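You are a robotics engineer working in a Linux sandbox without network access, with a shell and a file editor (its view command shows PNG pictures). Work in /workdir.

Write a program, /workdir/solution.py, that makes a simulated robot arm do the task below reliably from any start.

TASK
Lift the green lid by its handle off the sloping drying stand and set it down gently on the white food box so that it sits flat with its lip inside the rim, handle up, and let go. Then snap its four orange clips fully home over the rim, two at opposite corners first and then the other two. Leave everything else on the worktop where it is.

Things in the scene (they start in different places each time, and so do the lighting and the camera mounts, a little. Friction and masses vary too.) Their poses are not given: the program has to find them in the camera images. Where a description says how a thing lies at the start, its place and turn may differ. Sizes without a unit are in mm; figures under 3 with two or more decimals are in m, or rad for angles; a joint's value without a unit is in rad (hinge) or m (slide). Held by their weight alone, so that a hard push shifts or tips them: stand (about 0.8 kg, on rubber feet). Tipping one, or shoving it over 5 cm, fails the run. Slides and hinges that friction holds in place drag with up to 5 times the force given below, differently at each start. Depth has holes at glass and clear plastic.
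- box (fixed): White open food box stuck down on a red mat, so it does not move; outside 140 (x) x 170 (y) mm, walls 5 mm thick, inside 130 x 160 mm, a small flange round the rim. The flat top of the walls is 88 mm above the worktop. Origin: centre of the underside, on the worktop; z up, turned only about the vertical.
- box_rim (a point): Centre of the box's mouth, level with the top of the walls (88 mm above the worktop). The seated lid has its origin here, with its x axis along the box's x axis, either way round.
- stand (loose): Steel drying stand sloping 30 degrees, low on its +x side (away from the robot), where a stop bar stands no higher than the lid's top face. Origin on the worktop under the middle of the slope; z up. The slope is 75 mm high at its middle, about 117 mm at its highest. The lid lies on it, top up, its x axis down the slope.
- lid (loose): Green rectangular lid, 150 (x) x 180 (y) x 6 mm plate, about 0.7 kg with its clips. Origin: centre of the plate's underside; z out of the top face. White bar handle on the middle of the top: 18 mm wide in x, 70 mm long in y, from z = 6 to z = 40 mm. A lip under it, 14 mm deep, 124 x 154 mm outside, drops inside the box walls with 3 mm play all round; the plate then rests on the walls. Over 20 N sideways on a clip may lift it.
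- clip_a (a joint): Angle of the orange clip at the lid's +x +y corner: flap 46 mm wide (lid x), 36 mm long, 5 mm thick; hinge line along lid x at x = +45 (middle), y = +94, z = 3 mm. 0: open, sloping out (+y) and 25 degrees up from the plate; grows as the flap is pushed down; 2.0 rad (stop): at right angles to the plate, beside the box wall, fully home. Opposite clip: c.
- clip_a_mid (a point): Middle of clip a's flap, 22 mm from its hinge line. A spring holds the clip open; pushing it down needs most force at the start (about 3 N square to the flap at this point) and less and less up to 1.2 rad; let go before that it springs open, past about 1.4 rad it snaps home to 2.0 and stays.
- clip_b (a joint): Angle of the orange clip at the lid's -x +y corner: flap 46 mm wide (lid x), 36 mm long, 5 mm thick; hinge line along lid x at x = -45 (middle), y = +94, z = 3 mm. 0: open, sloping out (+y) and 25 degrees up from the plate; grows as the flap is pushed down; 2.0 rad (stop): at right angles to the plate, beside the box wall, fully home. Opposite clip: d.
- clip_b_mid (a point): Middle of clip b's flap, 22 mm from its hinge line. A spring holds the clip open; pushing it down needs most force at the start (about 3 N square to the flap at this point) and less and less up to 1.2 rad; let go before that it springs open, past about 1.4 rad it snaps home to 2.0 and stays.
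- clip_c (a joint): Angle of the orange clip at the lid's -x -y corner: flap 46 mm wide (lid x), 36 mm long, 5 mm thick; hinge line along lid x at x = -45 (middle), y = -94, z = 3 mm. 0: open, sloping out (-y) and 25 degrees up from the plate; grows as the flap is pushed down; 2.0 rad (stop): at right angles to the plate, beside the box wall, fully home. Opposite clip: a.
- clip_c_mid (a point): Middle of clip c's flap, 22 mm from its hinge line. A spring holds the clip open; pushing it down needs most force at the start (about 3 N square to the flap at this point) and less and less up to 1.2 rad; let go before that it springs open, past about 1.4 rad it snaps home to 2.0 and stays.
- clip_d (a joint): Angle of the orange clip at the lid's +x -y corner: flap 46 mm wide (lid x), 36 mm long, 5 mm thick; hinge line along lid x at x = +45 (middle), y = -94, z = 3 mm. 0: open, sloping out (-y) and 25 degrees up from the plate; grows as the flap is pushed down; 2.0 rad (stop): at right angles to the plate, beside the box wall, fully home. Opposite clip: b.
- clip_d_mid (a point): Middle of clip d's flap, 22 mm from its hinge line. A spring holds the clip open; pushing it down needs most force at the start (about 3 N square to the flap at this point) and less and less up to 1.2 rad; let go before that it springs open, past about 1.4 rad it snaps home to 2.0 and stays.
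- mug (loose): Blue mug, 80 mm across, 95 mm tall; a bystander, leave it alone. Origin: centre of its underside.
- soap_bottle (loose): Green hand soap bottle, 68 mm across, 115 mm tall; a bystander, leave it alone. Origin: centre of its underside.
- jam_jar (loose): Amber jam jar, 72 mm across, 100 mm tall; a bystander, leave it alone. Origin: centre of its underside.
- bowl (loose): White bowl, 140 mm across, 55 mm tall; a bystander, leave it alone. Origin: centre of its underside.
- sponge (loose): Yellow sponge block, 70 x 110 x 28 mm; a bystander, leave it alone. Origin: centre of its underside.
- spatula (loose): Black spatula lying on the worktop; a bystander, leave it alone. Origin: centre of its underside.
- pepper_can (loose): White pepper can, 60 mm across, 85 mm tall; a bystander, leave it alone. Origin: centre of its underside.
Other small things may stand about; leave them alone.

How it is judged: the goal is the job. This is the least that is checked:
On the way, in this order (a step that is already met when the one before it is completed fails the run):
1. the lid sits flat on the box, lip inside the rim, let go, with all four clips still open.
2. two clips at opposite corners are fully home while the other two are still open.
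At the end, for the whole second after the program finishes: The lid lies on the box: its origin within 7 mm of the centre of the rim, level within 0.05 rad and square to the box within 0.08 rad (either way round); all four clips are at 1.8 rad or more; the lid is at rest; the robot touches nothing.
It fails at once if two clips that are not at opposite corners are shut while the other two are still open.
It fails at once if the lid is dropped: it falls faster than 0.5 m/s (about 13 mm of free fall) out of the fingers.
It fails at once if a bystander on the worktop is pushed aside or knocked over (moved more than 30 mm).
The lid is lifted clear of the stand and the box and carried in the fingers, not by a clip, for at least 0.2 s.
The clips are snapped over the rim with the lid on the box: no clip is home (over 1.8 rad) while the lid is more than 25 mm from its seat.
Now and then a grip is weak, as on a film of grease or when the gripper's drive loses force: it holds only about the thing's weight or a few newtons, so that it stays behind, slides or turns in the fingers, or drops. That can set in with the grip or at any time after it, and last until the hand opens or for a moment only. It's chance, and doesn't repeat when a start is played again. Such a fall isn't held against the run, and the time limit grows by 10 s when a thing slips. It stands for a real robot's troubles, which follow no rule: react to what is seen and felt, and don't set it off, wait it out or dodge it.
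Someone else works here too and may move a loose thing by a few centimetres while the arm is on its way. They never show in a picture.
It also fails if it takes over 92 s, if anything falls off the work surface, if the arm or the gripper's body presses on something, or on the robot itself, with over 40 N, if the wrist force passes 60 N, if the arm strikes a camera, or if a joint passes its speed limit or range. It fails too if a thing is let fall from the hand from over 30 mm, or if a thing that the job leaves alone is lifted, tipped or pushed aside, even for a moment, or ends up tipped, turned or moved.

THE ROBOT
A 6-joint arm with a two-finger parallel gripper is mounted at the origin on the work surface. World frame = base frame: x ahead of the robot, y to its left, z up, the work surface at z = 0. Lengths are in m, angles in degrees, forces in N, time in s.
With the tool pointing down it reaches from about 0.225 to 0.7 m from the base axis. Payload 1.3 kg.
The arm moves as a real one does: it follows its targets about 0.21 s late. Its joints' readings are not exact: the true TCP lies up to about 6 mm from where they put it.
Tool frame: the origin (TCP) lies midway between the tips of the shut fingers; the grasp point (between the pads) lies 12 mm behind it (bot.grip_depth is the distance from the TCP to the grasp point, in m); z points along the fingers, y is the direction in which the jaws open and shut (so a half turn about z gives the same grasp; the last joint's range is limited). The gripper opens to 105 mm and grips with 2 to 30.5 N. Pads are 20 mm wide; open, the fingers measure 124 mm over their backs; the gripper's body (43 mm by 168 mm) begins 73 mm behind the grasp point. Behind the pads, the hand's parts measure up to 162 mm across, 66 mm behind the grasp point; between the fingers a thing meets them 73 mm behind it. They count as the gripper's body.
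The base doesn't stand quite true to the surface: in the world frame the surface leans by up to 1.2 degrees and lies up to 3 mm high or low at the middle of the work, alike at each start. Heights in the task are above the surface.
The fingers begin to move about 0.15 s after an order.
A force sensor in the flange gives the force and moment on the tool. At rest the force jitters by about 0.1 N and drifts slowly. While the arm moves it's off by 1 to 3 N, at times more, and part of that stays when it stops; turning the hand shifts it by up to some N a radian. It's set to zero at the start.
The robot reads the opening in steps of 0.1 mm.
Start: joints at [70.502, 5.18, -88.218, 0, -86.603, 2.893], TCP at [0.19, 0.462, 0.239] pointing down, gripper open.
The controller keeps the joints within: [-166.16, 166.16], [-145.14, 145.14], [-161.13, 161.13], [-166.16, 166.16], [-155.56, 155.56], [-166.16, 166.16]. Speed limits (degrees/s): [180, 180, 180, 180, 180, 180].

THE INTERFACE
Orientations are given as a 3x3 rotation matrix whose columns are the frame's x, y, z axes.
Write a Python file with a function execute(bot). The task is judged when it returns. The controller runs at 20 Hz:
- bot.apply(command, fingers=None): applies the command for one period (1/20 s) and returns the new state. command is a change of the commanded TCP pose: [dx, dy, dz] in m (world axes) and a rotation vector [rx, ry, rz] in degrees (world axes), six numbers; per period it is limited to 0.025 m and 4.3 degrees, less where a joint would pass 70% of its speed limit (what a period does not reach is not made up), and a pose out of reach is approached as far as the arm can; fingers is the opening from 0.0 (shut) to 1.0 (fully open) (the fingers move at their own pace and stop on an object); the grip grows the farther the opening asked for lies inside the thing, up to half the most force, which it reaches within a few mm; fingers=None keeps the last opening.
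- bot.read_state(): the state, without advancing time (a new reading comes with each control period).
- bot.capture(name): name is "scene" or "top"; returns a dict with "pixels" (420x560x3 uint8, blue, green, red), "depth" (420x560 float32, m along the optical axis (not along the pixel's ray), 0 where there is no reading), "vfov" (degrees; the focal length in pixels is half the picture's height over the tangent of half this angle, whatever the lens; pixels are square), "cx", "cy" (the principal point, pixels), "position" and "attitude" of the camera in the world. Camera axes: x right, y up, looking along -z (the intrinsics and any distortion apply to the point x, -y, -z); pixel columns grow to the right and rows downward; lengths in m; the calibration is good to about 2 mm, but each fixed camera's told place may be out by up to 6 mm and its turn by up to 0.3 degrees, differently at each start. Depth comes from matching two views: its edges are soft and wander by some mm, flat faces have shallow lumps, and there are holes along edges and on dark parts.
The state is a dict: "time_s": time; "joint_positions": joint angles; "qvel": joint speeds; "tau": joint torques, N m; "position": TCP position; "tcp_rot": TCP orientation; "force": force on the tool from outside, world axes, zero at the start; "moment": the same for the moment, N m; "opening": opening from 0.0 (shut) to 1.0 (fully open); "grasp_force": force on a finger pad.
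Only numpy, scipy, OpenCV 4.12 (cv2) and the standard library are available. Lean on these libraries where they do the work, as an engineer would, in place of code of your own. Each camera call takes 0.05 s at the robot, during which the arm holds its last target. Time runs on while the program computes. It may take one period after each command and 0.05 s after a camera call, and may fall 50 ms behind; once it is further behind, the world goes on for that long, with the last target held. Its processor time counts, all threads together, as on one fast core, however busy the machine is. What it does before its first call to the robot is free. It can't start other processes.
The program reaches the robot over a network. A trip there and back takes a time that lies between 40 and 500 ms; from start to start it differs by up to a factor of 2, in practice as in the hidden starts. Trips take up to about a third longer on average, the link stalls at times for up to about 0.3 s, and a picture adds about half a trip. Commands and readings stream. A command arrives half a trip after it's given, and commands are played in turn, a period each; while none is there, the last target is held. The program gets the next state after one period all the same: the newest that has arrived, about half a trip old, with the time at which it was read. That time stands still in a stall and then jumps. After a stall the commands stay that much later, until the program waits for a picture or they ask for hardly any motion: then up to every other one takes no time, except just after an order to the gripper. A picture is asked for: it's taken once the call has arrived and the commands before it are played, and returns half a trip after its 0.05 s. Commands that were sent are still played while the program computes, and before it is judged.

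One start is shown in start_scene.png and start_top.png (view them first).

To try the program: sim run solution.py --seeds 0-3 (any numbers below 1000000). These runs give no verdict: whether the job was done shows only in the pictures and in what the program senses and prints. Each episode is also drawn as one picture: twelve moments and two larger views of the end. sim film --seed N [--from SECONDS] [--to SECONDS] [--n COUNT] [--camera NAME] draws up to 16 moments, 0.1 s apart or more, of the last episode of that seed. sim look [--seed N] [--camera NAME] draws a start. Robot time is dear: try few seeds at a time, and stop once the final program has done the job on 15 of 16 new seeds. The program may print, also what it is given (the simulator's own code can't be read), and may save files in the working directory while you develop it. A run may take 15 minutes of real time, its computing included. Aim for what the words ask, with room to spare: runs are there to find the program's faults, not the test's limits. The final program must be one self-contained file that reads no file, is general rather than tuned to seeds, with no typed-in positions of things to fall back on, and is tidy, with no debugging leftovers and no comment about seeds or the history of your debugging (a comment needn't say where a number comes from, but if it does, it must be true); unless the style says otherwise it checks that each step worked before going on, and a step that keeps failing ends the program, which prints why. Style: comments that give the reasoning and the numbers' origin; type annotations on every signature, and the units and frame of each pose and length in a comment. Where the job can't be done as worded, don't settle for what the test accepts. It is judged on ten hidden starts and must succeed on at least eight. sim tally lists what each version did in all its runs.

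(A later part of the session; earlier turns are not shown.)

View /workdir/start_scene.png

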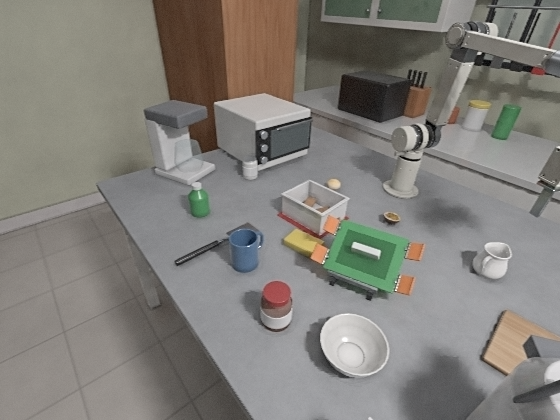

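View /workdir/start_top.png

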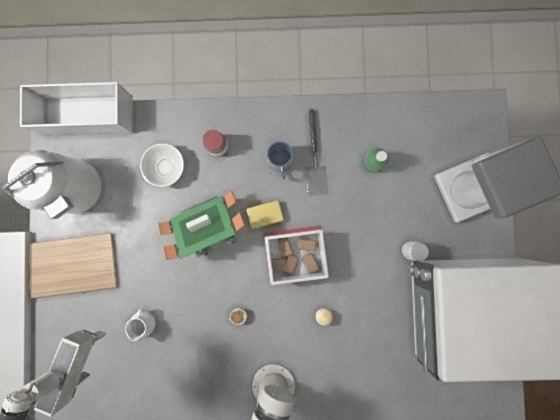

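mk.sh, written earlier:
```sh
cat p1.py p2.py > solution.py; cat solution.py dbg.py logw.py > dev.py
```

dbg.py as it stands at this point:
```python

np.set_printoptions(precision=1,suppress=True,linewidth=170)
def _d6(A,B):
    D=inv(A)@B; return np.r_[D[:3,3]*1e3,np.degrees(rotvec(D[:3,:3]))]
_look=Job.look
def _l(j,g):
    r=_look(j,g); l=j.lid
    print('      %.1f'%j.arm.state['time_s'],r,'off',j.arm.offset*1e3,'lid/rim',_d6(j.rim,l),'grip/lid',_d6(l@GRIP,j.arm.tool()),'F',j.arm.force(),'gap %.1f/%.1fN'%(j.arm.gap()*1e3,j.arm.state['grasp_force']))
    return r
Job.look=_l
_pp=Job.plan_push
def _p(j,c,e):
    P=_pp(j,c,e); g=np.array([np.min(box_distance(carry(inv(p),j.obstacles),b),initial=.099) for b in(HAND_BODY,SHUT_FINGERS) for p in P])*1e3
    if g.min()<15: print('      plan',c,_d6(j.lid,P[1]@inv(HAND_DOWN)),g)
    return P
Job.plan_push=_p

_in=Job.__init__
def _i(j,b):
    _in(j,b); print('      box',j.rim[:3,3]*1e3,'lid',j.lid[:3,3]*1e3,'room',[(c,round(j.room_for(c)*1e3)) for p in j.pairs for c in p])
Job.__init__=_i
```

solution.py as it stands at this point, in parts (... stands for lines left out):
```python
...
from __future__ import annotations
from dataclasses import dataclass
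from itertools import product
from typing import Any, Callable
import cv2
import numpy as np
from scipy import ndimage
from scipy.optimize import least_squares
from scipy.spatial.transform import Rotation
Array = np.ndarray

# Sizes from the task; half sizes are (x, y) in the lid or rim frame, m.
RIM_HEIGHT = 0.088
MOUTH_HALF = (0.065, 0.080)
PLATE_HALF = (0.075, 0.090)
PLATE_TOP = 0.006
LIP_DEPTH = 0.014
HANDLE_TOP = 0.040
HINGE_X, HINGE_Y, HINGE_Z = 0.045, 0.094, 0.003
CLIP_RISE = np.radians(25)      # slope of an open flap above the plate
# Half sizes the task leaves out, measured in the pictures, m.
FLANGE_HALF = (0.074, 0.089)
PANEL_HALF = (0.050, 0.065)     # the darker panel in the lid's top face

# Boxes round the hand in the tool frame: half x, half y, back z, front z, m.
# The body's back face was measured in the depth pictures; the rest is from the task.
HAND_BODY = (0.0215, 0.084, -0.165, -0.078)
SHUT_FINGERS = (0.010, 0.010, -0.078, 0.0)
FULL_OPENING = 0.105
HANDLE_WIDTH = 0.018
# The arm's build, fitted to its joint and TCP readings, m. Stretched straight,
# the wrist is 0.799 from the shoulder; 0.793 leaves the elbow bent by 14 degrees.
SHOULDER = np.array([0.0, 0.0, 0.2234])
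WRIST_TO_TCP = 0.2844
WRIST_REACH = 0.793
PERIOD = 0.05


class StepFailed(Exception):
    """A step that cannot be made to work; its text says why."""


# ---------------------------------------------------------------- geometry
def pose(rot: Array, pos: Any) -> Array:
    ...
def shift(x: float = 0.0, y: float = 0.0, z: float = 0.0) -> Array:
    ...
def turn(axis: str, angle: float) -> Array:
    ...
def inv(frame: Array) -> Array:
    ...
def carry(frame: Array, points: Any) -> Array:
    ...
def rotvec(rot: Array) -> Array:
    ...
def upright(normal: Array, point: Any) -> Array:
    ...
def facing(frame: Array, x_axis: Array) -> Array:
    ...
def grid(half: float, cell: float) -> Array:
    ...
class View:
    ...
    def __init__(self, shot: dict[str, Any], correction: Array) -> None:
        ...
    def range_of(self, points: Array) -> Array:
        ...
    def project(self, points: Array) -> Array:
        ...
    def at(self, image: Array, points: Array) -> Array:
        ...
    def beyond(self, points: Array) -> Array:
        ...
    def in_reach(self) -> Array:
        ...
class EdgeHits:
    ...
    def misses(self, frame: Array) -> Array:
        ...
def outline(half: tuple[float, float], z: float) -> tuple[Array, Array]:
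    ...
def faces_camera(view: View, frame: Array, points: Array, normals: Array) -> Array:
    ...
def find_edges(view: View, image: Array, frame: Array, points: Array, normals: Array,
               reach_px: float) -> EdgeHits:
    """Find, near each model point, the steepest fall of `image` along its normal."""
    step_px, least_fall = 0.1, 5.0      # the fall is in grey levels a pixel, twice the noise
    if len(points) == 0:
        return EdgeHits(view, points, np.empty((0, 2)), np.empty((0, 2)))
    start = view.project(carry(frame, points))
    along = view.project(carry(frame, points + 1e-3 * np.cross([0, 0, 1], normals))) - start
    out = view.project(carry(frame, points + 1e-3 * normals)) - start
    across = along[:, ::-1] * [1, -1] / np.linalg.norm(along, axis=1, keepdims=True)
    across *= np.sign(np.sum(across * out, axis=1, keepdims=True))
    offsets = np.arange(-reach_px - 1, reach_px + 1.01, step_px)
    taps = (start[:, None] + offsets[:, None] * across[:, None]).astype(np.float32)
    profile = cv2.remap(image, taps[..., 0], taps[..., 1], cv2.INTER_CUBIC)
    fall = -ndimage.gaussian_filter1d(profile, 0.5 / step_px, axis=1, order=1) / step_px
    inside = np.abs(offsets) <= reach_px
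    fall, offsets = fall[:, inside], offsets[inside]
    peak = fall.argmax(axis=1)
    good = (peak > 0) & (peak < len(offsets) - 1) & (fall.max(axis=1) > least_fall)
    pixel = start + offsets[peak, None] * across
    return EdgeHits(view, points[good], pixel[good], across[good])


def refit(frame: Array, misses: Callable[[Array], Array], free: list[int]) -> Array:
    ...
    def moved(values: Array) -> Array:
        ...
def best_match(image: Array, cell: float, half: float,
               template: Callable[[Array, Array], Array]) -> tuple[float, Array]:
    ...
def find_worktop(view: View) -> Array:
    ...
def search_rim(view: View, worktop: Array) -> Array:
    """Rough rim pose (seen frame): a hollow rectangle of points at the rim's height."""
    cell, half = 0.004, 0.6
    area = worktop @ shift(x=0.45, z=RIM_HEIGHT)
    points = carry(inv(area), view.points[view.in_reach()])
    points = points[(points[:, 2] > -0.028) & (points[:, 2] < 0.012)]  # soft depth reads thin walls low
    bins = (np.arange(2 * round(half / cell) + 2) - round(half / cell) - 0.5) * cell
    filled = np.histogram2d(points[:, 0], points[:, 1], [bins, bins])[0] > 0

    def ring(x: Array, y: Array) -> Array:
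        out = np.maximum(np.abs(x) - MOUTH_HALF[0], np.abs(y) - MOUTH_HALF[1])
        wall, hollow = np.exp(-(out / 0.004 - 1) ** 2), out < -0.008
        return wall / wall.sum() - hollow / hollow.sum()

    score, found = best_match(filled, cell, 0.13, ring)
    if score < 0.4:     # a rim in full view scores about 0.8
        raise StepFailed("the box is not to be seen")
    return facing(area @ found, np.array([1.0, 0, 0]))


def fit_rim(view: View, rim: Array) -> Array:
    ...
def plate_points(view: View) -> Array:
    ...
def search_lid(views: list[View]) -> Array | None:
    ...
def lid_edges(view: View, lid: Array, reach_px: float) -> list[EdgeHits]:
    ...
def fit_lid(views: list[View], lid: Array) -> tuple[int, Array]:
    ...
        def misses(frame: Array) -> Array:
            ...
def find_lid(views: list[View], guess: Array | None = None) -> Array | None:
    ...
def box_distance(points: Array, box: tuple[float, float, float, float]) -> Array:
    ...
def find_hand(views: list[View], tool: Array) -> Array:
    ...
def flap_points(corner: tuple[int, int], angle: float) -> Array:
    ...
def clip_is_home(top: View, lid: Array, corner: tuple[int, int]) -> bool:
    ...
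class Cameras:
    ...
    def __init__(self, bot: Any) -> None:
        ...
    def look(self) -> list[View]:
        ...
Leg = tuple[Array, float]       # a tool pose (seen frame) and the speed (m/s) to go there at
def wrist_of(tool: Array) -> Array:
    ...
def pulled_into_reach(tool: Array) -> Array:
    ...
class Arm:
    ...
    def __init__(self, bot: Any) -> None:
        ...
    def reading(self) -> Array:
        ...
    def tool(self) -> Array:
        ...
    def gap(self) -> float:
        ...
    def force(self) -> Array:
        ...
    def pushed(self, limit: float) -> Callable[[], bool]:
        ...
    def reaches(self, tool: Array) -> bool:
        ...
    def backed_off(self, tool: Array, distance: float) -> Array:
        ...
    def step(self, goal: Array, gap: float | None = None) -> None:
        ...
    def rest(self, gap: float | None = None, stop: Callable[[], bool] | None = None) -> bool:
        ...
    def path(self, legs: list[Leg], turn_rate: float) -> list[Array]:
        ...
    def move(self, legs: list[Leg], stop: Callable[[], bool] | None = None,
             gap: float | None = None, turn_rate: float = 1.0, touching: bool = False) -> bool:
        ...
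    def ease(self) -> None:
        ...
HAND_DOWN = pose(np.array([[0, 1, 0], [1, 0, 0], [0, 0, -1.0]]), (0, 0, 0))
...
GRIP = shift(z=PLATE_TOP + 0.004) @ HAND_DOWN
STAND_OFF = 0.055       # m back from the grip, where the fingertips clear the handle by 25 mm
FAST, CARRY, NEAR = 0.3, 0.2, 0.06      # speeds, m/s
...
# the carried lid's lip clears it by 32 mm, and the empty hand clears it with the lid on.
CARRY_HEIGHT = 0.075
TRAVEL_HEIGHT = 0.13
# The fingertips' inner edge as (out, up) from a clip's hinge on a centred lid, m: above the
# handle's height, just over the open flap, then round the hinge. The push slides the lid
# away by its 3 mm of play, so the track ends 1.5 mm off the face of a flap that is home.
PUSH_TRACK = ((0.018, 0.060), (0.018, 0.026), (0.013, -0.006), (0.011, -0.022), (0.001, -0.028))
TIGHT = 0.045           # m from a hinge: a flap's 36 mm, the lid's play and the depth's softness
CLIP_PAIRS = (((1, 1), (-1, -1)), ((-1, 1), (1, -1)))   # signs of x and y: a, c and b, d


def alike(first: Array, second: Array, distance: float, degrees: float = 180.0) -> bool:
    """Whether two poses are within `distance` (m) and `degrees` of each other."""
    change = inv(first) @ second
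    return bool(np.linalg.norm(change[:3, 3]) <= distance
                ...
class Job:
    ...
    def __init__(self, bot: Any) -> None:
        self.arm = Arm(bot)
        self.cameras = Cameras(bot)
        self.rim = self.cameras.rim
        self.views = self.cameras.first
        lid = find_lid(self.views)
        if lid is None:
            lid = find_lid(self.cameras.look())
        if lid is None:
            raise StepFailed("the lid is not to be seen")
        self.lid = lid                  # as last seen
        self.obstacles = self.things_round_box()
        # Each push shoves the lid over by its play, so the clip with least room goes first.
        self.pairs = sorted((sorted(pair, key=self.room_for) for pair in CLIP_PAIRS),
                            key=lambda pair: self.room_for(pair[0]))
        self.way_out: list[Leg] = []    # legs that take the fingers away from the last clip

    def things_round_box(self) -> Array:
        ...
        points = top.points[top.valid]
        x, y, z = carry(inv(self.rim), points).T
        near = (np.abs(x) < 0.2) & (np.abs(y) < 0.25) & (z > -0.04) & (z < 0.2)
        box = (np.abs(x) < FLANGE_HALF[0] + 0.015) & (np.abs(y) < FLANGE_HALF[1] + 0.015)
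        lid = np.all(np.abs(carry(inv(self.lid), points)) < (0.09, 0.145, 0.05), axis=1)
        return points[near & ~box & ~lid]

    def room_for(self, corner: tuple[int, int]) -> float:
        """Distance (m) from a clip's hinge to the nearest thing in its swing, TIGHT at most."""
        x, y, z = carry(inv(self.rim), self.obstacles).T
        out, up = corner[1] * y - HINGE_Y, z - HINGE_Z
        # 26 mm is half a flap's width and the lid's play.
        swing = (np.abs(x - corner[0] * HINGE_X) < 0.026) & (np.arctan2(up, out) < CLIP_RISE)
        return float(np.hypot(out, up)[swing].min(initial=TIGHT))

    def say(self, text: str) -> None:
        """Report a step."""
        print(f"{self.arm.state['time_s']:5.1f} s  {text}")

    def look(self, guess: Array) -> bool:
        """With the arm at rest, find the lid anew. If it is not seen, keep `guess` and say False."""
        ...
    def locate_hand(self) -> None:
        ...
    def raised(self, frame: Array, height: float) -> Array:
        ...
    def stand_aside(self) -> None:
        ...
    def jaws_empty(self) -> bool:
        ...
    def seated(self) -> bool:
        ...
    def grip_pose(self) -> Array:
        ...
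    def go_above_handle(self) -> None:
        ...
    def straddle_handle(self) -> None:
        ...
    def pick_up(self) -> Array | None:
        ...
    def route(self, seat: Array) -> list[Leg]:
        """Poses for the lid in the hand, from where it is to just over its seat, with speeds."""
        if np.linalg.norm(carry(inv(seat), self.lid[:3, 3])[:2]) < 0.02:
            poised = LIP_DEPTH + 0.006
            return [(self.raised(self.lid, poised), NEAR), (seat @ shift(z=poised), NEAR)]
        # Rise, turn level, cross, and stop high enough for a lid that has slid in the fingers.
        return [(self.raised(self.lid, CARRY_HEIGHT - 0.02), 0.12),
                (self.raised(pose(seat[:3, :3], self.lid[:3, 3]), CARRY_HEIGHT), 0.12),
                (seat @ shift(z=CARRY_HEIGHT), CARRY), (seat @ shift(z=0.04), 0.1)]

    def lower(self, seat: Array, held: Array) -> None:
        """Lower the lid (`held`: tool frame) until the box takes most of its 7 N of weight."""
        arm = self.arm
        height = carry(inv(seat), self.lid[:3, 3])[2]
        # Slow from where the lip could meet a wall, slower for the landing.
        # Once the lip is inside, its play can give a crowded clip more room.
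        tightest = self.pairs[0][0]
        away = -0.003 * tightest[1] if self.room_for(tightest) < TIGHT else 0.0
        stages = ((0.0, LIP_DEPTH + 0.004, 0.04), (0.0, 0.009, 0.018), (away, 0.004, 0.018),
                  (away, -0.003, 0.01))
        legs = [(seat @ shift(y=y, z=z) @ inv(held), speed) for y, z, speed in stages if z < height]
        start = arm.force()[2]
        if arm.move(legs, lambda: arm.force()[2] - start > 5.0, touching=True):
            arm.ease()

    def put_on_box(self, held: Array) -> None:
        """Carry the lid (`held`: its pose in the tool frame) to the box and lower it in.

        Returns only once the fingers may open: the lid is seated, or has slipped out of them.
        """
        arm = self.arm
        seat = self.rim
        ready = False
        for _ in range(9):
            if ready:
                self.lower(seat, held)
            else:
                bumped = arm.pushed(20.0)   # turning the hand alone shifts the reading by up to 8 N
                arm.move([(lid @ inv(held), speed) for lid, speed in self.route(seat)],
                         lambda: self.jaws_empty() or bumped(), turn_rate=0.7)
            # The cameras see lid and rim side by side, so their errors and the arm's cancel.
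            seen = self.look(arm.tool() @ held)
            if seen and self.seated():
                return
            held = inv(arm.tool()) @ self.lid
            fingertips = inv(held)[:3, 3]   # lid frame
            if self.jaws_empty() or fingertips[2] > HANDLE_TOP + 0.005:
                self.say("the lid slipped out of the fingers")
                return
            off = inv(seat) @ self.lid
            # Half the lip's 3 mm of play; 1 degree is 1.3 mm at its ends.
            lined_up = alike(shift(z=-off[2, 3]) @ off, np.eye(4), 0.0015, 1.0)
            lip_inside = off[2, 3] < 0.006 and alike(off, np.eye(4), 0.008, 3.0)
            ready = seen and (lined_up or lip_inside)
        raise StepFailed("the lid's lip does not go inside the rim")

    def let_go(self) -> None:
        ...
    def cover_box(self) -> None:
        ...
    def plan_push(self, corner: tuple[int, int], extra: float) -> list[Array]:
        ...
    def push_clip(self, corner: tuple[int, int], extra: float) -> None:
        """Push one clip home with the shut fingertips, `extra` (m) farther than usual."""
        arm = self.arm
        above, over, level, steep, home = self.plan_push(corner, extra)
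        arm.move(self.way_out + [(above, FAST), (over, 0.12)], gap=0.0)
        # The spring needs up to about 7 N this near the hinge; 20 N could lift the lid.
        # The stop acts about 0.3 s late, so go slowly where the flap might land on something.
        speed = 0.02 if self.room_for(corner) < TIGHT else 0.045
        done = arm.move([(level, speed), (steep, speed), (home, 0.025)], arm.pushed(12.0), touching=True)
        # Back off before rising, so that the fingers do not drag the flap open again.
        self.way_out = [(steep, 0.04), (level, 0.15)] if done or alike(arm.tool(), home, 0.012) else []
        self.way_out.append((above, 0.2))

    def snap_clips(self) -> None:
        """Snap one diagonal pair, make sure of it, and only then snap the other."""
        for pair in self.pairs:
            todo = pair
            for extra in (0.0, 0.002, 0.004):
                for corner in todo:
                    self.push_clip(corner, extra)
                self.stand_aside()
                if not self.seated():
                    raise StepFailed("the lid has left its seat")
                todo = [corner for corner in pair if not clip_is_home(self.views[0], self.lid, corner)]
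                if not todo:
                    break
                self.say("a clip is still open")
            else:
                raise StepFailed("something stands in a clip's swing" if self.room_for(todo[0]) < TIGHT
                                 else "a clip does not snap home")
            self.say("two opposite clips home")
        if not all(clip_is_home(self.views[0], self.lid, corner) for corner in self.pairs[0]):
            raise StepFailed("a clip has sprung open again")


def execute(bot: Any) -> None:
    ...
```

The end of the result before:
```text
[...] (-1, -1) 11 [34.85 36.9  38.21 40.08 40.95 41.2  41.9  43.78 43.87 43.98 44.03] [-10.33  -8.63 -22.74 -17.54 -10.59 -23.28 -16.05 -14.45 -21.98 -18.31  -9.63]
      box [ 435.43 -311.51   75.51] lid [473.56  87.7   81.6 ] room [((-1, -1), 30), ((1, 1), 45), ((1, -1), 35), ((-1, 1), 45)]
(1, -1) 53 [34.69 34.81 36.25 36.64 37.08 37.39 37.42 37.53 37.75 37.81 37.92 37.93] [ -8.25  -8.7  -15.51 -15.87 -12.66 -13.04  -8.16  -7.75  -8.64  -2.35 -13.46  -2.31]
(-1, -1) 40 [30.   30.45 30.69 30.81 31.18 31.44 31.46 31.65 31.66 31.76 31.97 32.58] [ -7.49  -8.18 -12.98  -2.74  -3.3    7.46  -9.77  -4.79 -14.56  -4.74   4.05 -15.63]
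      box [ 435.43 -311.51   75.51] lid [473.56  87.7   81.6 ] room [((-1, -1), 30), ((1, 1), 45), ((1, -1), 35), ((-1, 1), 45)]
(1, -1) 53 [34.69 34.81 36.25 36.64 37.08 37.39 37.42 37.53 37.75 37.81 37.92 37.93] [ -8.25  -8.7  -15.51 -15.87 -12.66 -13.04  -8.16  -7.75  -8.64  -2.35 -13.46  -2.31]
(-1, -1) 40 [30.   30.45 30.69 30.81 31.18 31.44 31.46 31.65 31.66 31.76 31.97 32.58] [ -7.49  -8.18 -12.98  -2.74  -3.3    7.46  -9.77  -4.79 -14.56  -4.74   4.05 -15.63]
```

```bash
cd /workdir; python - <<'E'
s=open('p2.py').read()
a=s.index("    def room_for"); b=s.index("    def say(self")
s=s[:a]+'''    def crowding(self, corner: tuple[int, int]) -> int:
        """How many points of other things lie in or very near a clip's swing."""
        x, y, z = carry(inv(self.rim), self.obstacles).T
        out, up = corner[1] * y - HINGE_Y, z - HINGE_Z
        # Half a flap's width (23 mm) and its length (36 mm), each with the lid's
        # play added, and the length also with the softness of the depth.
        return int(np.sum((np.abs(x - corner[0] * HINGE_X) < 0.026) & (np.hypot(out, up) < 0.045)
                          & (np.arctan2(up, out) < CLIP_RISE)))

'''+s[b:]
s=s.replace("TIGHT = 0.045           # m from a hinge: a flap's 36 mm, the lid's play and the depth's softness\n","")
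s=s.replace("""        # Each push shoves the lid over by its play, so the clip with least room goes first.
        self.pairs = sorted((sorted(pair, key=self.room_for) for pair in CLIP_PAIRS),
                            key=lambda pair: self.room_for(pair[0]))""","""        # Each push shoves the lid over by its play, so the most crowded clip goes first.
        self.pairs = sorted((sorted(pair, key=self.crowding, reverse=True) for pair in CLIP_PAIRS),
                            key=lambda pair: self.crowding(pair[0]), reverse=True)""")
s=s.replace("""        # Slow from where the lip could meet a wall, slower for the landing.
        # Once the lip is inside, its play can give a crowded clip more room.
        tightest = self.pairs[0][0]
        away = -0.003 * tightest[1] if self.room_for(tightest) < TIGHT else 0.0
""","""        # Once the lip is inside, its play can give a crowded clip more room.
        first = self.pairs[0][0]
        away = -0.003 * first[1] if self.crowding(first) else 0.0
        # Rim frame y and z (m), and the speed (m/s): slow from where the lip
        # could meet a wall, slower still for the landing.
""")
s=s.replace("self.room_for(corner) < TIGHT","self.crowding(corner)").replace("self.room_for(todo[0]) < TIGHT","self.crowding(todo[0])")
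s=s.replace("""        if np.linalg.norm(carry(inv(seat), self.lid[:3, 3])[:2]) < 0.02:
""","""        off = inv(seat) @ self.lid
        if alike(shift(z=-off[2, 3]) @ off, np.eye(4), 0.02, 15.0):
""")
open('p2.py','w').write(s)
s=open('p1.py').read()
s=s.replace("the fall is in grey levels a pixel, twice the noise","the fall is in grey levels a pixel, above the noise").replace("bent by 14 degrees","bent by about 15 degrees").replace("scores about 0.8","scores 0.6 to 0.8")
s=s.replace("FULL_OPENING = 0.105\nHANDLE_WIDTH = 0.018\n","FULL_OPENING = 0.105\n").replace("HANDLE_TOP = 0.040\n","HANDLE_TOP, HANDLE_WIDTH = 0.040, 0.018\n").replace("PERIOD = 0.05\n","PERIOD = 0.05                   # of the controller, s\n")
open('p1.py','w').write(s)
s=open('dbg.py').read().replace("round(j.room_for(c)*1e3)","j.crowding(c)");open('dbg.py','w').write(s)
E
sh mk.sh; sed -n 1,420p solution.py; awk 'length>105{print FILENAME": "FNR": "length}' solution.py
```

```bash
cd /workdir; sim run dev.py --seeds 100-103 | cut -c1-190
```

```text
"""Put the green lid on the food box and snap its four clips home.

Lengths are in m, angles in rad, forces in N and times in s unless a name says
otherwise. A pose is a 4x4 matrix taking a thing's own frame into the frame named.

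Frames
  robot: the base frame, as the arm's readings give it.
  seen:  the base frame as the cameras give it, after they are matched to each other.
  lid, rim, tool: as in the task (the rim frame is the pose of the seated lid).
"""
from __future__ import annotations

from dataclasses import dataclass
from itertools import product
from typing import Any, Callable

import cv2
import numpy as np
from scipy import ndimage
from scipy.optimize import least_squares
from scipy.spatial.transform import Rotation

Array = np.ndarray

# Sizes from the task; half sizes are (x, y) in the lid or rim frame, m.
RIM_HEIGHT = 0.088
MOUTH_HALF = (0.065, 0.080)
PLATE_HALF = (0.075, 0.090)
PLATE_TOP = 0.006
LIP_DEPTH = 0.014
HANDLE_TOP, HANDLE_WIDTH = 0.040, 0.018
HINGE_X, HINGE_Y, HINGE_Z = 0.045, 0.094, 0.003
CLIP_RISE = np.radians(25)      # slope of an open flap above the plate
# Half sizes the task leaves out, measured in the pictures, m.
FLANGE_HALF = (0.074, 0.089)
PANEL_HALF = (0.050, 0.065)     # the darker panel in the lid's top face

# Boxes round the hand in the tool frame: half x, half y, back z, front z, m.
# The body's back face was measured in the depth pictures; the rest is from the task.
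HAND_BODY = (0.0215, 0.084, -0.165, -0.078)
SHUT_FINGERS = (0.010, 0.010, -0.078, 0.0)
FULL_OPENING = 0.105
# The arm's build, fitted to its joint and TCP readings, m. Stretched straight,
# the wrist is 0.799 from the shoulder; 0.793 leaves the elbow bent by about 15 degrees.
SHOULDER = np.array([0.0, 0.0, 0.2234])
WRIST_TO_TCP = 0.2844
WRIST_REACH = 0.793
PERIOD = 0.05                   # of the controller, s


class StepFailed(Exception):
    """A step that cannot be made to work; its text says why."""


# ---------------------------------------------------------------- geometry

def pose(rot: Array, pos: Any) -> Array:
    """Pose from a 3x3 rotation and a position (m)."""
    out = np.eye(4)
    out[:3, :3], out[:3, 3] = rot, pos
    return out


def shift(x: float = 0.0, y: float = 0.0, z: float = 0.0) -> Array:
    """Pure translation (m)."""
    return pose(np.eye(3), (x, y, z))


def turn(axis: str, angle: float) -> Array:
    """Pure rotation (rad) about a coordinate axis."""
    return pose(Rotation.from_euler(axis, angle).as_matrix(), (0, 0, 0))


def inv(frame: Array) -> Array:
    """Inverse pose."""
    return np.linalg.inv(frame)


def carry(frame: Array, points: Any) -> Array:
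    """Points (..., 3; m) given in `frame`, expressed in the frame that holds it."""
    return np.asarray(points) @ frame[:3, :3].T + frame[:3, 3]


def rotvec(rot: Array) -> Array:
    """Rotation vector (rad) of a 3x3 rotation."""
    return Rotation.from_matrix(rot).as_rotvec()


def upright(normal: Array, point: Any) -> Array:
    """Pose at `point` (m) whose z is `normal`, turned as little as can be."""
    return pose(Rotation.align_vectors([normal], [[0, 0, 1]])[0].as_matrix(), point)


def facing(frame: Array, x_axis: Array) -> Array:
    """Of the two half-turn twins of a lid or rim pose, the one with x nearer `x_axis`."""
    return frame if frame[:3, 0] @ x_axis >= 0 else frame @ turn("z", np.pi)


def grid(half: float, cell: float) -> Array:
    """Square grid of points (n, n, 3; m) in the plane z = 0, indexed [x, y]."""
    ticks = np.arange(-round(half / cell), round(half / cell) + 1) * cell
    x, y = np.meshgrid(ticks, ticks, indexing="ij")
    return np.stack([x, y, np.zeros_like(x)], axis=-1)


# -------------------------------------------------------------- perception

class View:
    """One picture with its camera's pose; all points are in the seen frame, m."""

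    def __init__(self, shot: dict[str, Any], correction: Array) -> None:
        depth, bgr = shot["depth"], shot["pixels"]
        self.focal = depth.shape[0] / 2 / np.tan(np.radians(shot["vfov"]) / 2)
        self.centre = np.array([shot["cx"], shot["cy"]])
        # Camera pose with x right, y down and z ahead.
        self.camera = correction @ pose(shot["attitude"] * [1, -1, -1], shot["position"])
        row, col = np.indices(depth.shape)
        self.depth = depth
        self.valid = depth > 0
        self.points = carry(self.camera, np.dstack([
            (col - self.centre[0]) / self.focal * depth,
            (row - self.centre[1]) / self.focal * depth, depth]))
        self.grey = cv2.cvtColor(bgr, cv2.COLOR_BGR2GRAY).astype(np.float32)
        blue, green, red = cv2.split(bgr.astype(np.float32))
        self.greenness = green - (blue + red) / 2
        # Hues (0..180) measured in the pictures: lid 65, clips 8 to 11, red mat up to 3.
        # Strong light brings the saturation of lid and clips down to about 65.
        hsv = cv2.cvtColor(bgr, cv2.COLOR_BGR2HSV)
        self.green = cv2.inRange(hsv, (52, 42, 25), (78, 255, 255)) > 0
        self.orange = cv2.inRange(hsv, (5, 45, 50), (17, 255, 255)) > 0

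    def range_of(self, points: Array) -> Array:
        """Distance (m) of points along the optical axis."""
        return (points - self.camera[:3, 3]) @ self.camera[:3, 2]

    def project(self, points: Array) -> Array:
        """Pixel (column, row) of each point."""
        local = (points - self.camera[:3, 3]) @ self.camera[:3, :3]
        return local[..., :2] / local[..., 2:] * self.focal + self.centre

    def at(self, image: Array, points: Array) -> Array:
        """Value of `image` at the pixel nearest each point; 0 outside the picture."""
        col, row = np.moveaxis(self.project(points), -1, 0)
        return ndimage.map_coordinates(image, [row, col], order=0)

    def beyond(self, points: Array) -> Array:
        """How far (m) behind each point the seen surface lies; 0 where depth is missing."""
        depth = self.at(self.depth, points)
        return np.where(depth > 0, depth - self.range_of(points), 0.0)

    def in_reach(self) -> Array:
        """Mask of pixels that show something in front of the robot and near enough to matter."""
        x, y = self.points[..., 0], self.points[..., 1]
        return self.valid & (x > 0.1) & (np.hypot(x, y) < 0.85)


@dataclass
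class EdgeHits:
    """Points of a model's outline and where a picture shows them."""
    view: View
    model: Array      # (n, 3) m, in the thing's frame
    pixel: Array      # (n, 2) px
    normal: Array     # (n, 2) unit vectors across the edge, in the picture

    def misses(self, frame: Array) -> Array:
        """Distance (px) across the edge between model and picture for a pose (seen frame)."""
        return np.sum((self.view.project(carry(frame, self.model)) - self.pixel) * self.normal, 1)


def outline(half: tuple[float, float], z: float) -> tuple[Array, Array]:
    """Points (m) every 3 mm round a rectangle, short of its corners, and outward normals."""
    points, normals = [], []
    for axis in (0, 1):
        along = np.arange(0.006 - half[1 - axis], half[1 - axis] - 0.005, 0.003)
        for sign in (1, -1):
            side = np.full((len(along), 3), z, dtype=float)
            side[:, axis], side[:, 1 - axis] = sign * half[axis], along
            points.append(side)
            normals.append(np.tile(sign * np.eye(3)[axis], (len(along), 1)))
    return np.vstack(points), np.vstack(normals)


def faces_camera(view: View, frame: Array, points: Array, normals: Array) -> Array:
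    """Mask of the side faces (points and normals in `frame`) that the camera looks at."""
    eye = carry(inv(frame), view.camera[:3, 3])
    return np.sum((eye - points) * normals, axis=1) > 0


def find_edges(view: View, image: Array, frame: Array, points: Array, normals: Array,
               reach_px: float) -> EdgeHits:
    """Find, near each model point, the steepest fall of `image` along its normal."""
    step_px, least_fall = 0.1, 5.0      # the fall is in grey levels a pixel, above the noise
    if len(points) == 0:
        return EdgeHits(view, points, np.empty((0, 2)), np.empty((0, 2)))
    start = view.project(carry(frame, points))
    along = view.project(carry(frame, points + 1e-3 * np.cross([0, 0, 1], normals))) - start
    out = view.project(carry(frame, points + 1e-3 * normals)) - start
    across = along[:, ::-1] * [1, -1] / np.linalg.norm(along, axis=1, keepdims=True)
    across *= np.sign(np.sum(across * out, axis=1, keepdims=True))
    offsets = np.arange(-reach_px - 1, reach_px + 1.01, step_px)
    taps = (start[:, None] + offsets[:, None] * across[:, None]).astype(np.float32)
    profile = cv2.remap(image, taps[..., 0], taps[..., 1], cv2.INTER_CUBIC)
    fall = -ndimage.gaussian_filter1d(profile, 0.5 / step_px, axis=1, order=1) / step_px
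    inside = np.abs(offsets) <= reach_px
    fall, offsets = fall[:, inside], offsets[inside]
    peak = fall.argmax(axis=1)
    good = (peak > 0) & (peak < len(offsets) - 1) & (fall.max(axis=1) > least_fall)
    pixel = start + offsets[peak, None] * across
    return EdgeHits(view, points[good], pixel[good], across[good])


def refit(frame: Array, misses: Callable[[Array], Array], free: list[int]) -> Array:
    """Robustly adjust a pose; `free` picks from its own (x, y, z, rx, ry, rz)."""
    def moved(values: Array) -> Array:
        change = np.zeros(6)
        change[free] = values
        return frame @ pose(Rotation.from_rotvec(change[3:]).as_matrix(), change[:3])

    fit = least_squares(lambda values: misses(moved(values)), np.zeros(len(free)),
                        loss="cauchy", f_scale=0.5, x_scale=0.01, max_nfev=12)
    return moved(fit.x)


def best_match(image: Array, cell: float, half: float,
               template: Callable[[Array, Array], Array]) -> tuple[float, Array]:
    """Slide and turn a template, a function of its own x and y (m), over an image on a `grid`.

    Returns the best score and the template's pose in the grid's frame.
    """
    patch = grid(half, cell)
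    best = (-np.inf, np.eye(4))
    for yaw in np.radians(np.arange(-90, 90, 3)):
        local = carry(turn("z", -yaw), patch)
        kernel = template(local[..., 0], local[..., 1]).astype(np.float32)
        score = cv2.filter2D(image.astype(np.float32), -1, kernel, borderType=cv2.BORDER_CONSTANT)
        if score.max() > best[0]:
            index = np.array(np.unravel_index(score.argmax(), score.shape))
            x, y = (index - image.shape[0] // 2) * cell
            best = (float(score.max()), shift(x, y) @ turn("z", yaw))
    return best


def find_worktop(view: View) -> Array:
    """Pose (seen frame) lying in the worktop under the robot's base, z along its normal."""
    points = view.points[view.in_reach()][::3]
    design = np.c_[points[:, :2], np.ones(len(points))]
    plane = np.zeros(3)
    for band in (0.025, 0.012, 0.007, 0.006):   # narrows to twice the depth noise
        near = np.abs(design @ plane - points[:, 2]) < band
        plane = np.linalg.lstsq(design[near], points[near, 2], rcond=None)[0]
    return upright(np.array([-plane[0], -plane[1], 1.0]), (0, 0, plane[2]))


def search_rim(view: View, worktop: Array) -> Array:
    """Rough rim pose (seen frame): a hollow rectangle of points at the rim's height."""
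    cell, half = 0.004, 0.6
    area = worktop @ shift(x=0.45, z=RIM_HEIGHT)
    points = carry(inv(area), view.points[view.in_reach()])
    points = points[(points[:, 2] > -0.028) & (points[:, 2] < 0.012)]  # soft depth reads thin walls low
    bins = (np.arange(2 * round(half / cell) + 2) - round(half / cell) - 0.5) * cell
    filled = np.histogram2d(points[:, 0], points[:, 1], [bins, bins])[0] > 0

    def ring(x: Array, y: Array) -> Array:
        out = np.maximum(np.abs(x) - MOUTH_HALF[0], np.abs(y) - MOUTH_HALF[1])
        wall, hollow = np.exp(-(out / 0.004 - 1) ** 2), out < -0.008
        return wall / wall.sum() - hollow / hollow.sum()

    score, found = best_match(filled, cell, 0.13, ring)
    if score < 0.4:     # a rim in full view scores 0.6 to 0.8
        raise StepFailed("the box is not to be seen")
    return facing(area @ found, np.array([1.0, 0, 0]))


def fit_rim(view: View, rim: Array) -> Array:
    """Sharpen a rim pose (seen frame) on the edges of its bright top face."""
    for reach_px in (3.0, 1.5, 1.25):
        hits = []
        for half, sign in ((FLANGE_HALF, 1), (MOUTH_HALF, -1)):
            points, normals = outline(half, 0.0)
            normals = sign * normals
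            # A white wall in view blurs into the rim; only the outer edges
            # under a camera that looks straight down are spared that.
            clear = ~faces_camera(view, rim, points, normals) | (sign > 0 and view.camera[2, 2] < -0.9)
            hits.append(find_edges(view, view.grey, rim, points[clear], normals[clear], reach_px))
        rim = refit(rim, lambda f: np.concatenate([h.misses(f) for h in hits]), [0, 1, 5])
    return rim


def plate_points(view: View) -> Array:
    """Points (seen frame) of green pixels, without the edges, where depth is unsound."""
    inner = ndimage.binary_erosion(view.green & view.valid)
    return view.points[inner & view.in_reach()]


def search_lid(views: list[View]) -> Array | None:
    """Rough lid pose (seen frame) from nothing: the largest flat green patch, then its outline."""
    points = np.vstack([plate_points(view) for view in views])
    # One point for each 5 mm cube, so that a count of points stands for an area.
    points = points[np.unique(np.round(points / 0.005), axis=0, return_index=True)[1]]
    if len(points) < 60:
        return None
    rng = np.random.default_rng(0)
    best = np.zeros(len(points), bool)
    for corner in points[rng.integers(len(points), size=300)]:
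        near = np.linalg.norm(points - corner, axis=1) < 0.2
        sides = rng.choice(points[near], 2) - corner
        normal = np.cross(*sides)
        if abs(normal[2]) > 0.4 * np.linalg.norm(normal):
            flat = near & (np.abs((points - corner) @ normal) < 0.004 * np.linalg.norm(normal))
            best = flat if flat.sum() > best.sum() else best
    if best.sum() < 60:
        return None
    middle = np.median(points[best], axis=0)
    best &= np.linalg.norm(points - middle, axis=1) < 0.2
    middle = points[best].mean(axis=0)
    normal = np.linalg.svd(points[best] - middle, full_matrices=False)[2][2]
    plane = upright(normal * np.sign(normal[2]), middle)

    # Green in the plane speaks for the plate, a clear view through it against;
    # what the arm hides says nothing.
    cell = 0.003
    spots = carry(plane, grid(0.21, cell))
    votes = np.zeros(spots.shape[:2])
    for view in views:
        gap, green = view.beyond(spots), view.at(view.green, spots)
        votes += 1.0 * (green & (np.abs(gap) < 0.02)) - 1.0 * (~green & (gap > 0.012))
    _, found = best_match(votes, cell, 0.12,
                          lambda x, y: (np.abs(x) < PLATE_HALF[0]) & (np.abs(y) < PLATE_HALF[1]))
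    return plane @ found @ shift(z=-PLATE_TOP)


def lid_edges(view: View, lid: Array, reach_px: float) -> list[EdgeHits]:
    """The edges of the lid's dark panel and of its plate that are in plain view."""
    points, normals = outline(PANEL_HALF, PLATE_TOP)
    plain = (view.at(view.green, carry(lid, points + 0.009 * normals))
             & view.at(view.green, carry(lid, points - 0.009 * normals)))
    panel = find_edges(view, -view.grey, lid, points[plain], normals[plain], reach_px)
    # Where the plate's side is in view, green runs on down to the lip: no use.
    points, normals = outline(PLATE_HALF, PLATE_TOP)
    plain = (~faces_camera(view, lid, points, normals)
             & view.at(view.green, carry(lid, points - 0.009 * normals))
             & (view.beyond(carry(lid, points + 0.009 * normals)) > -0.02)
             & ((normals[:, 0] != 0) | (np.abs(points[:, 0]) < 0.018)))     # not at the hinges
    return [panel, find_edges(view, view.greenness, lid, points[plain], normals[plain], reach_px)]


def fit_lid(views: list[View], lid: Array) -> tuple[int, Array]:
    """Sharpen a lid pose (seen frame) on its edges and depth.

    Also returns how many edge points bear it out, in the direction that has fewer.
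    """
    green = np.vstack([plate_points(view) for view in views])
    for reach_px in (3.5, 2.0, 1.5):
        hits = [hit for view in views for hit in lid_edges(view, lid, reach_px)]
        local = carry(inv(lid), green)
        face = green[np.all(np.abs(local - [0, 0, PLATE_TOP]) < [0.070, 0.085, 0.012], axis=1)]
        if len(face) < 50:
            return 0, lid

        def misses(frame: Array) -> Array:
            # Depth is lumpy, so 15 mm of it weighs as one pixel of edge.
            height = (carry(inv(frame), face)[:, 2] - PLATE_TOP) / 0.015
            return np.concatenate([hit.misses(frame) for hit in hits] + [height])

        lid = refit(lid, misses, list(range(6)))
    agreed = np.vstack([hit.model[np.abs(hit.misses(lid)) < 0.6] for hit in hits])
    across_x = np.isin(np.abs(agreed[:, 0]), (PANEL_HALF[0], PLATE_HALF[0])).sum()
    return int(min(across_x, len(agreed) - across_x)), lid


def find_lid(views: list[View], guess: Array | None = None) -> Array | None:
    """The lid's pose (seen frame), turned like `guess` if there is one; None if not seen.

    A fresh search competes with the guess, since the lid may have slipped or been moved.
    """
    fits = [fit_lid(views, start) for start in (guess, search_lid(views)) if start is not None]
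    support, lid = max(fits, key=lambda fit: fit[0], default=(0, None))
    if support < 20:    # 60 mm of edge
        return None
    return lid if guess is None else facing(lid, guess[:3, 0])


def box_distance(points: Array, box: tuple[float, float, float, float]) -> Array:
    """Signed distance (m) of points from one of the hand's boxes, both in the tool frame."""
    half_x, half_y, back, front = box
    over = np.abs(points - [0, 0, (back + front) / 2]) - [half_x, half_y, (front - back) / 2]
    return np.linalg.norm(np.maximum(over, 0), axis=-1) + np.minimum(over.max(axis=-1), 0)


def find_hand(views: list[View], tool: Array) -> Array:
    """Move a tool pose (seen frame) so that the hand's body lies where depth shows it.

    Each face of the body fixes one coordinate; one that no camera sees is left as it is.
    """
    half_x, half_y, back, front = HAND_BODY
    faces = ((0, half_x), (0, -half_x), (1, half_y), (1, -half_y), (2, back))
    sightings = []      # (axis, the face's coordinate, one camera's points near the body)
    for view in views:
        points = carry(inv(tool), view.points[view.valid])
        points = points[np.abs(points).max(axis=1) < 0.2]
        points = points[box_distance(points, HAND_BODY) < 0.02]
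        eye = carry(inv(tool), view.camera[:3, 3])
        # Depth is no good on a face seen at less than about 12 degrees.
        sightings += [(axis, plane, points) for axis, plane in faces
                      if np.sign(plane) * (eye[axis] - plane) > 0.2 * np.linalg.norm(eye)]
    offset = np.zeros(3)
    for band in (0.018, 0.008, 0.005):      # from the stated errors together down to the noise
        gaps: list[list[float]] = [[], [], []]
        for axis, plane, points in sightings:
            p = points - offset
            # Leave out the face's borders, where depth is soft, and the wrist on the back.
            inner = np.c_[np.abs(p[:, 0]) < half_x - 0.006, np.abs(p[:, 1]) < half_y - 0.008,
                          (p[:, 2] > back + 0.008) & (p[:, 2] < front - 0.015)]
            inner[:, axis] = np.abs(p[:, axis] - plane) < band
            keep = inner.all(axis=1) & ((axis != 2) | (np.abs(p[:, 1]) > 0.035))
            gaps[axis].extend(p[keep, axis] - plane)
        offset += [np.median(gap) if len(gap) >= 30 else 0.0 for gap in gaps]
    return tool @ shift(*offset)
```

```text
seed 100: ran (56.26 s, 3.33 s of it while the program computed)
  peaks (forces smoothed over 0.04 s; joint_speed as a share of its limit): {'wrist_N': 22.75, 'joint_speed': 0.42}
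  printed:
          box [ 662.6 -154.9   87.3] lid [502.4 268.9  93. ] room [((1, 1), 19), ((-1, -1), 0), ((-1, 1), 0), ((1, -1), 0)]
          4.5 True off [0. 0. 0.] lid/rim [-184.8  413.4   -1.1   -5.8   29.6   21.7] grip/lid [  0.4  -1.2 -55.8   0.1  -0.1  -0.2] F [ 1.5  1.3 -0.2] gap 105.0/0.0N
          7.2 True off [-1.8  1.5 -1.8] lid/rim [-184.9  413.2   -1.    -6.    29.5   21.9] grip/lid [ 0.1 -0.8  0.   0.2  0.2  0.1] F [ 2.4  1.3 -0.4] gap 105.0/0.0N
          10.0 True off [-2.7  2.3 -1.9] lid/rim [-177.4  416.3   17.3   -6.    30.    22. ] grip/lid [ 1.2  0.8  0.9 -0.3  0.1  0.3] F [ 0.9  1.7 -8.8] gap 18.0/15.2N
     10.0 s  lid lifted
          15.7 True off [-2.7  2.3 -1.9] lid/rim [ 3.3  2.6 40.9  0.2 -0.6 -0.3] grip/lid [-1.4 -2.1  1.2  0.2 -0.1 -0. ] F [ 1.   0.7 -6.8] gap 18.0/15.2N
          17.6 True off [-2.7  2.3 -1.9] lid/rim [-0.3 -0.3 20.  -0.2  0.3  0.2] grip/lid [-1.1 -1.8  1.2 -0.1  0.1  0.2] F [ 1.2  1.1 -7.1] gap 18.0/15.2N
          21.3 True off [-2.7  2.3 -1.9] lid/rim [ 0.9 -3.3  0.1  0.1 -0.1  0. ] grip/lid [-1.  -1.8  1.4 -0.2 -0.1  0.2] F [-2.4  1.7  4.7] gap 18.0/15.3N
          24.3 True off [-2.7  2.3 -1.9] lid/rim [ 0.9 -3.2  0.1  0.  -0.2 -0.1] grip/lid [ -1.   -3.3 -49.5   0.3   0.1  -0. ] F [ 0.6  0.8 -0.6] gap 105.0/0.0N
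     24.3 s  lid seated and let go
          plan (1, 1) [ 31.9 125.3  28.7  -0.    0.2   0.1] [99.  99.  78.8 62.8 57.  68.1 35.4 14.2 13.7 19. ]
          37.5 True off [ 0.5 -1.2 -0.4] lid/rim [ 1.   0.5 -0.1  0.  -0.1 -1.6] grip/lid [ 219.7 -273.2 -120.3   -0.    -0.8   -5. ] F [1.2 0.4 0.4] gap 0.4/0.0N
     37.5 s  a clip is still open
          plan (1, 1) [ 28.6 122.3  29.   -0.    0.1   1.6] [99.  99.  78.8 62.8 57.2 68.1 35.4 14.2 13.7 20.5]
          45.6 True off [ 0.5 -1.2 -0.4] lid/rim [ 0.2 -1.8 -0.  -0.1  0.  -1.6] grip/lid [ 224.3 -273.6 -119.3   -0.1   -0.8   -5. ] F [1.7 0.7 0.1] gap 0.4/0.0N
     45.6 s  a clip is still open
          plan (1, 1) [ 29.3 124.7  29.2   0.1  -0.    1.6] [99.  99.  78.8 62.8 57.4 68.1 35.4 14.2 13.7 21.9]
          53.7 True off [ 0.5 -1.2 -0.4] lid/rim [-0.  -2.2 -0.1  0.2 -0.1 -1.4] grip/lid [ 224.8 -271.8 -119.     0.    -1.    -4.8] F [1.3 0.5 0.6] gap 0.4/0.0N
     53.7 s  a clip is still open
    Stopped: something stands in a clip's swing.
    log data/r_219150472.pkl t=54.4
seed 101: ran (56.4 s, 2.99 s of it while the program computed)
  peaks (forces smoothed over 0.04 s; joint_speed as a share of its limit): {'wrist_N': 8.82, 'joint_speed': 0.31}
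  printed:
          box [526.7  86.1  86. ] lid [ 466.4 -213.3   80.5] room [((1, 1), 0), ((-1, -1), 0), ((-1, 1), 0), ((1, -1), 0)]
          5.8 True off [0. 0. 0.] lid/rim [   1.7 -305.4   -1.3   -3.9   30.    14.5] grip/lid [  0.3  -1.7 -55.6  -0.1  -0.2  -0.2] F [-2.3 -1.   1.9] gap 105.0/0.0N
          8.6 True off [ 2.5  2.9 -5.4] lid/rim [   1.6 -305.1   -1.3   -3.4   30.    14.2] grip/lid [-0.1 -0.9  0.1  0.1 -0.5 -0.1] F [-1.5 -0.7  2.3] gap 105.0/0.0N
          11.5 True off [ 1.   2.7 -4.1] lid/rim [  10.7 -302.6   16.3   -3.4   30.2   14.7] grip/lid [-0.4 -2.2  0.4 -0.1 -0.4  0.3] F [-3.1 -0.6 -6.4] gap 18.0/15.2N
     11.5 s  lid lifted
          16.4 True off [ 1.   2.7 -4.1] lid/rim [-3.2 -0.  38.9 -0.6  0.2 -0.3] grip/lid [-0.5  1.4 -1.4 -0.3  0.2 -0. ] F [-0.9 -0.  -7.3] gap 18.0/15.2N
          18.4 True off [ 1.   2.7 -4.1] lid/rim [-0.1  0.1 20.2  0.   0.5  0.1] grip/lid [-0.4  1.3 -1.1 -0.8  0.1  0.1] F [-1.6  0.5 -7.3] gap 18.0/15.2N
          22.0 True off [ 1.   2.7 -4.1] lid/rim [ 1.3  0.4  0.   0.1 -0.1  0.1] grip/lid [-0.4  1.3 -0.9 -0.9  0.1  0.1] F [-4.5 -1.   5.7] gap 18.0/15.4N
          25.2 True off [ 1.   2.7 -4.1] lid/rim [ 0.8 -0.  -0.   0.2 -0.1 -0.1] grip/lid [ -0.4  -0.1 -55.2  -0.7  -0.    0. ] F [-1.4 -0.  -0.4] gap 105.0/0.0N
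     25.2 s  lid seated and let go
          39.3 True off [ 1.1  2.9 -4.9] lid/rim [ 1.6  1.6  0.  -0.  -0.2 -0.8] grip/lid [ 108.9 -212.6 -120.6    0.1   -0.8  -12.4] F [-1.9 -1.9 -0.4] gap 0.4/0.0N
     39.3 s  two opposite clips home
          53.6 True off [ 1.1  2.9 -4.9] lid/rim [ 1.9  2.   0.3 -0.  -0.   0.6] grip/lid [ 114.3 -211.3 -119.6   -0.1   -0.8  -11. ] F [-1.8 -0.9  0.1] gap 0.4/0.0N
     53.6 s  two opposite clips home
     53.6 s  done
    log data/r_219150401.pkl t=54.4
seed 102: ran (52.35 s, 2.9 s of it while the program computed)
  peaks (forces smoothed over 0.04 s; joint_speed as a share of its limit): {'wrist_N': 10.17, 'joint_speed': 0.57}
  printed:
          box [513.1 -93.5  84.7] lid [582.8 284.1  91.5] room [((1, 1), 0), ((-1, -1), 0), ((-1, 1), 0), ((1, -1), 0)]
          4.5 True off [0. 0. 0.] lid/rim [ 31.9 382.7  -1.  -10.5  28.9  39.2] grip/lid [  5.5 -44.6 -54.9  -3.   -0.5   0.2] F [ 0.8 -0.6  0.9] gap 105.0/0.0N
          7.5 True off [ 1.2  0.9 -3.1] lid/rim [ 31.9 382.5  -1.1 -10.4  28.8  38.8] grip/lid [ 0.2 -0.2 -0.5 -2.1 -0.5 -0.3] F [0.6 0.3 1.3] gap 105.0/0.0N
          10.2 True off [ 1.7  1.2 -2.4] lid/rim [ 28.7 381.2  13.7  -9.6  27.   39.7] grip/lid [-0.1  0.2 -3.5 -0.2 -0.4  0.5] F [ 0.   0.7 -9. ] gap 18.0/15.2N
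     10.2 s  lid lifted
          15.8 True off [ 1.7  1.2 -2.4] lid/rim [-0.8  0.3 39.7  0.2  0.2 -0.3] grip/lid [ 0.3  0.8 -4.6 -0.4 -0.7  0.2] F [ 0.1  0.3 -7.9] gap 18.0/15.2N
          19.7 True off [ 1.7  1.2 -2.4] lid/rim [ 1.1 -0.2  0.2  0.1  0.   0.3] grip/lid [ 0.3  1.1 -4.2 -0.7 -0.9  0.5] F [-3.1  0.9  5.8] gap 18.0/15.3N
          22.8 True off [ 1.7  1.2 -2.4] lid/rim [ 1.1 -0.2  0.2  0.3 -0.1  0.1] grip/lid [  1.9  -0.1 -58.   -0.4  -1.    0.2] F [ 0.5  0.8 -0.9] gap 105.0/0.0N
     22.8 s  lid seated and let go
          36.1 True off [ 1.9  1.9 -3.1] lid/rim [ 1.4  1.   0.2  0.3 -0.2 -1.5] grip/lid [ 187.7 -134.  -119.     0.1   -1.5   -7.2] F [-0.4 -0.2 -0.3] gap 0.4/0.0N
     36.1 s  two opposite clips home
          49.8 True off [ 1.9  1.9 -3.1] lid/rim [ 1.9  2.5  0.1  0.3 -0.1  0.1] grip/lid [ 190.8 -129.6 -119.1    0.1   -1.4   -5.6] F [ 0.4 -0.7 -0.3] gap 0.4/0.0N
     49.8 s  two opposite clips home
     49.8 s  done
    log data/r_219149731.pkl t=50.5
seed 103: ran (54.29 s, 3.01 s of it while the program computed)
  peaks (forces smoothed over 0.04 s; joint_speed as a share of its limit): {'wrist_N': 9.47, 'joint_speed': 0.35}
  printed:
          box [ 592.6 -122.4   83.2] lid [491.8 175.9  87.4] room [((1, 1), 0), ((-1, -1), 0), ((-1, 1), 0), ((1, -1), 0)]
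          4.7 True off [0. 0. 0.] lid/rim [-66.4 307.9  -1.2  -1.8  29.9   7.1] grip/lid [  0.1  -1.2 -55.5   0.   -0.1  -0.1] F [-0.6  1.6 -1. ] gap 105.0/0.0N
          7.3 True off [-2.1  3.9 -4.7] lid/rim [-66.2 308.2  -1.   -1.6  29.7   6.9] grip/lid [-0.7 -0.9  0.3  0.2 -0.1 -0.2] F [ 0.2  1.5 -0.9] gap 105.0/0.0N
          10.2 True off [-2.9  3.9 -3.8] lid/rim [-58.5 308.6  17.3  -1.6  30.    7. ] grip/lid [ 0.1  0.3  0.3 -0.1 -0.2 -0.1] F [-1.1  1.3 -9. ] gap 18.0/15.2N
     10.2 s  lid lifted
          15.0 True off [-2.9  3.9 -3.8] lid/rim [ 2.2  0.2 39.5 -0.  -0.5  0.5] grip/lid [-0.3 -1.5 -0.7  0.4 -0.2  0.4] F [ 0.2  1.  -7.3] gap 18.0/15.2N
          16.9 True off [-2.9  3.9 -3.8] lid/rim [ 0.2  0.1 20.2  0.1  0.1 -0.2] grip/lid [-0.4 -1.7 -0.6  0.4 -0.2  0.2] F [-0.5  1.  -6.9] gap 18.0/15.2N
          20.5 True off [-2.9  3.9 -3.8] lid/rim [ 1.2 -0.3  0.   0.1 -0.2 -0. ] grip/lid [-0.5 -1.7 -0.4  0.4 -0.4  0.1] F [-4.   1.7  5.4] gap 18.0/15.2N
          23.5 True off [-2.9  3.9 -3.8] lid/rim [ 1.3 -0.1  0.   0.1 -0.3 -0.1] grip/lid [  0.5  -1.5 -54.    0.5  -0.4   0. ] F [ 0.3  1.2 -1.2] gap 105.0/0.0N
     23.5 s  lid seated and let go
          37.2 True off [-0.2  3.8 -5.5] lid/rim [ 1.   0.4 -0.1 -0.2 -0.2 -1.3] grip/lid [ 238.2 -164.9 -121.2    0.3   -0.9    5.2] F [ 0.6  0.6 -0.1] gap 0.4/0.0N
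     37.2 s  two opposite clips home
          51.7 True off [-0.2  3.8 -5.5] lid/rim [ 0.7  1.9  0.  -0.2 -0.1  0.2] grip/lid [ 241.2 -158.6 -120.9    0.2   -0.8    6.7] F [ 0.6  0.5 -0.5] gap 0.4/0.0N
     51.7 s  two opposite clips home
     51.7 s  done
    log data/r_219150126.pkl t=52.4
seed 100 drawn, picture: /workdir/pics/film_32_100.png
seed 101 drawn, picture: /workdir/pics/film_32_101.png
seed 102 drawn, picture: /workdir/pics/film_32_102.png
seed 103 drawn, picture: /workdir/pics/film_32_103.png
4 run
```

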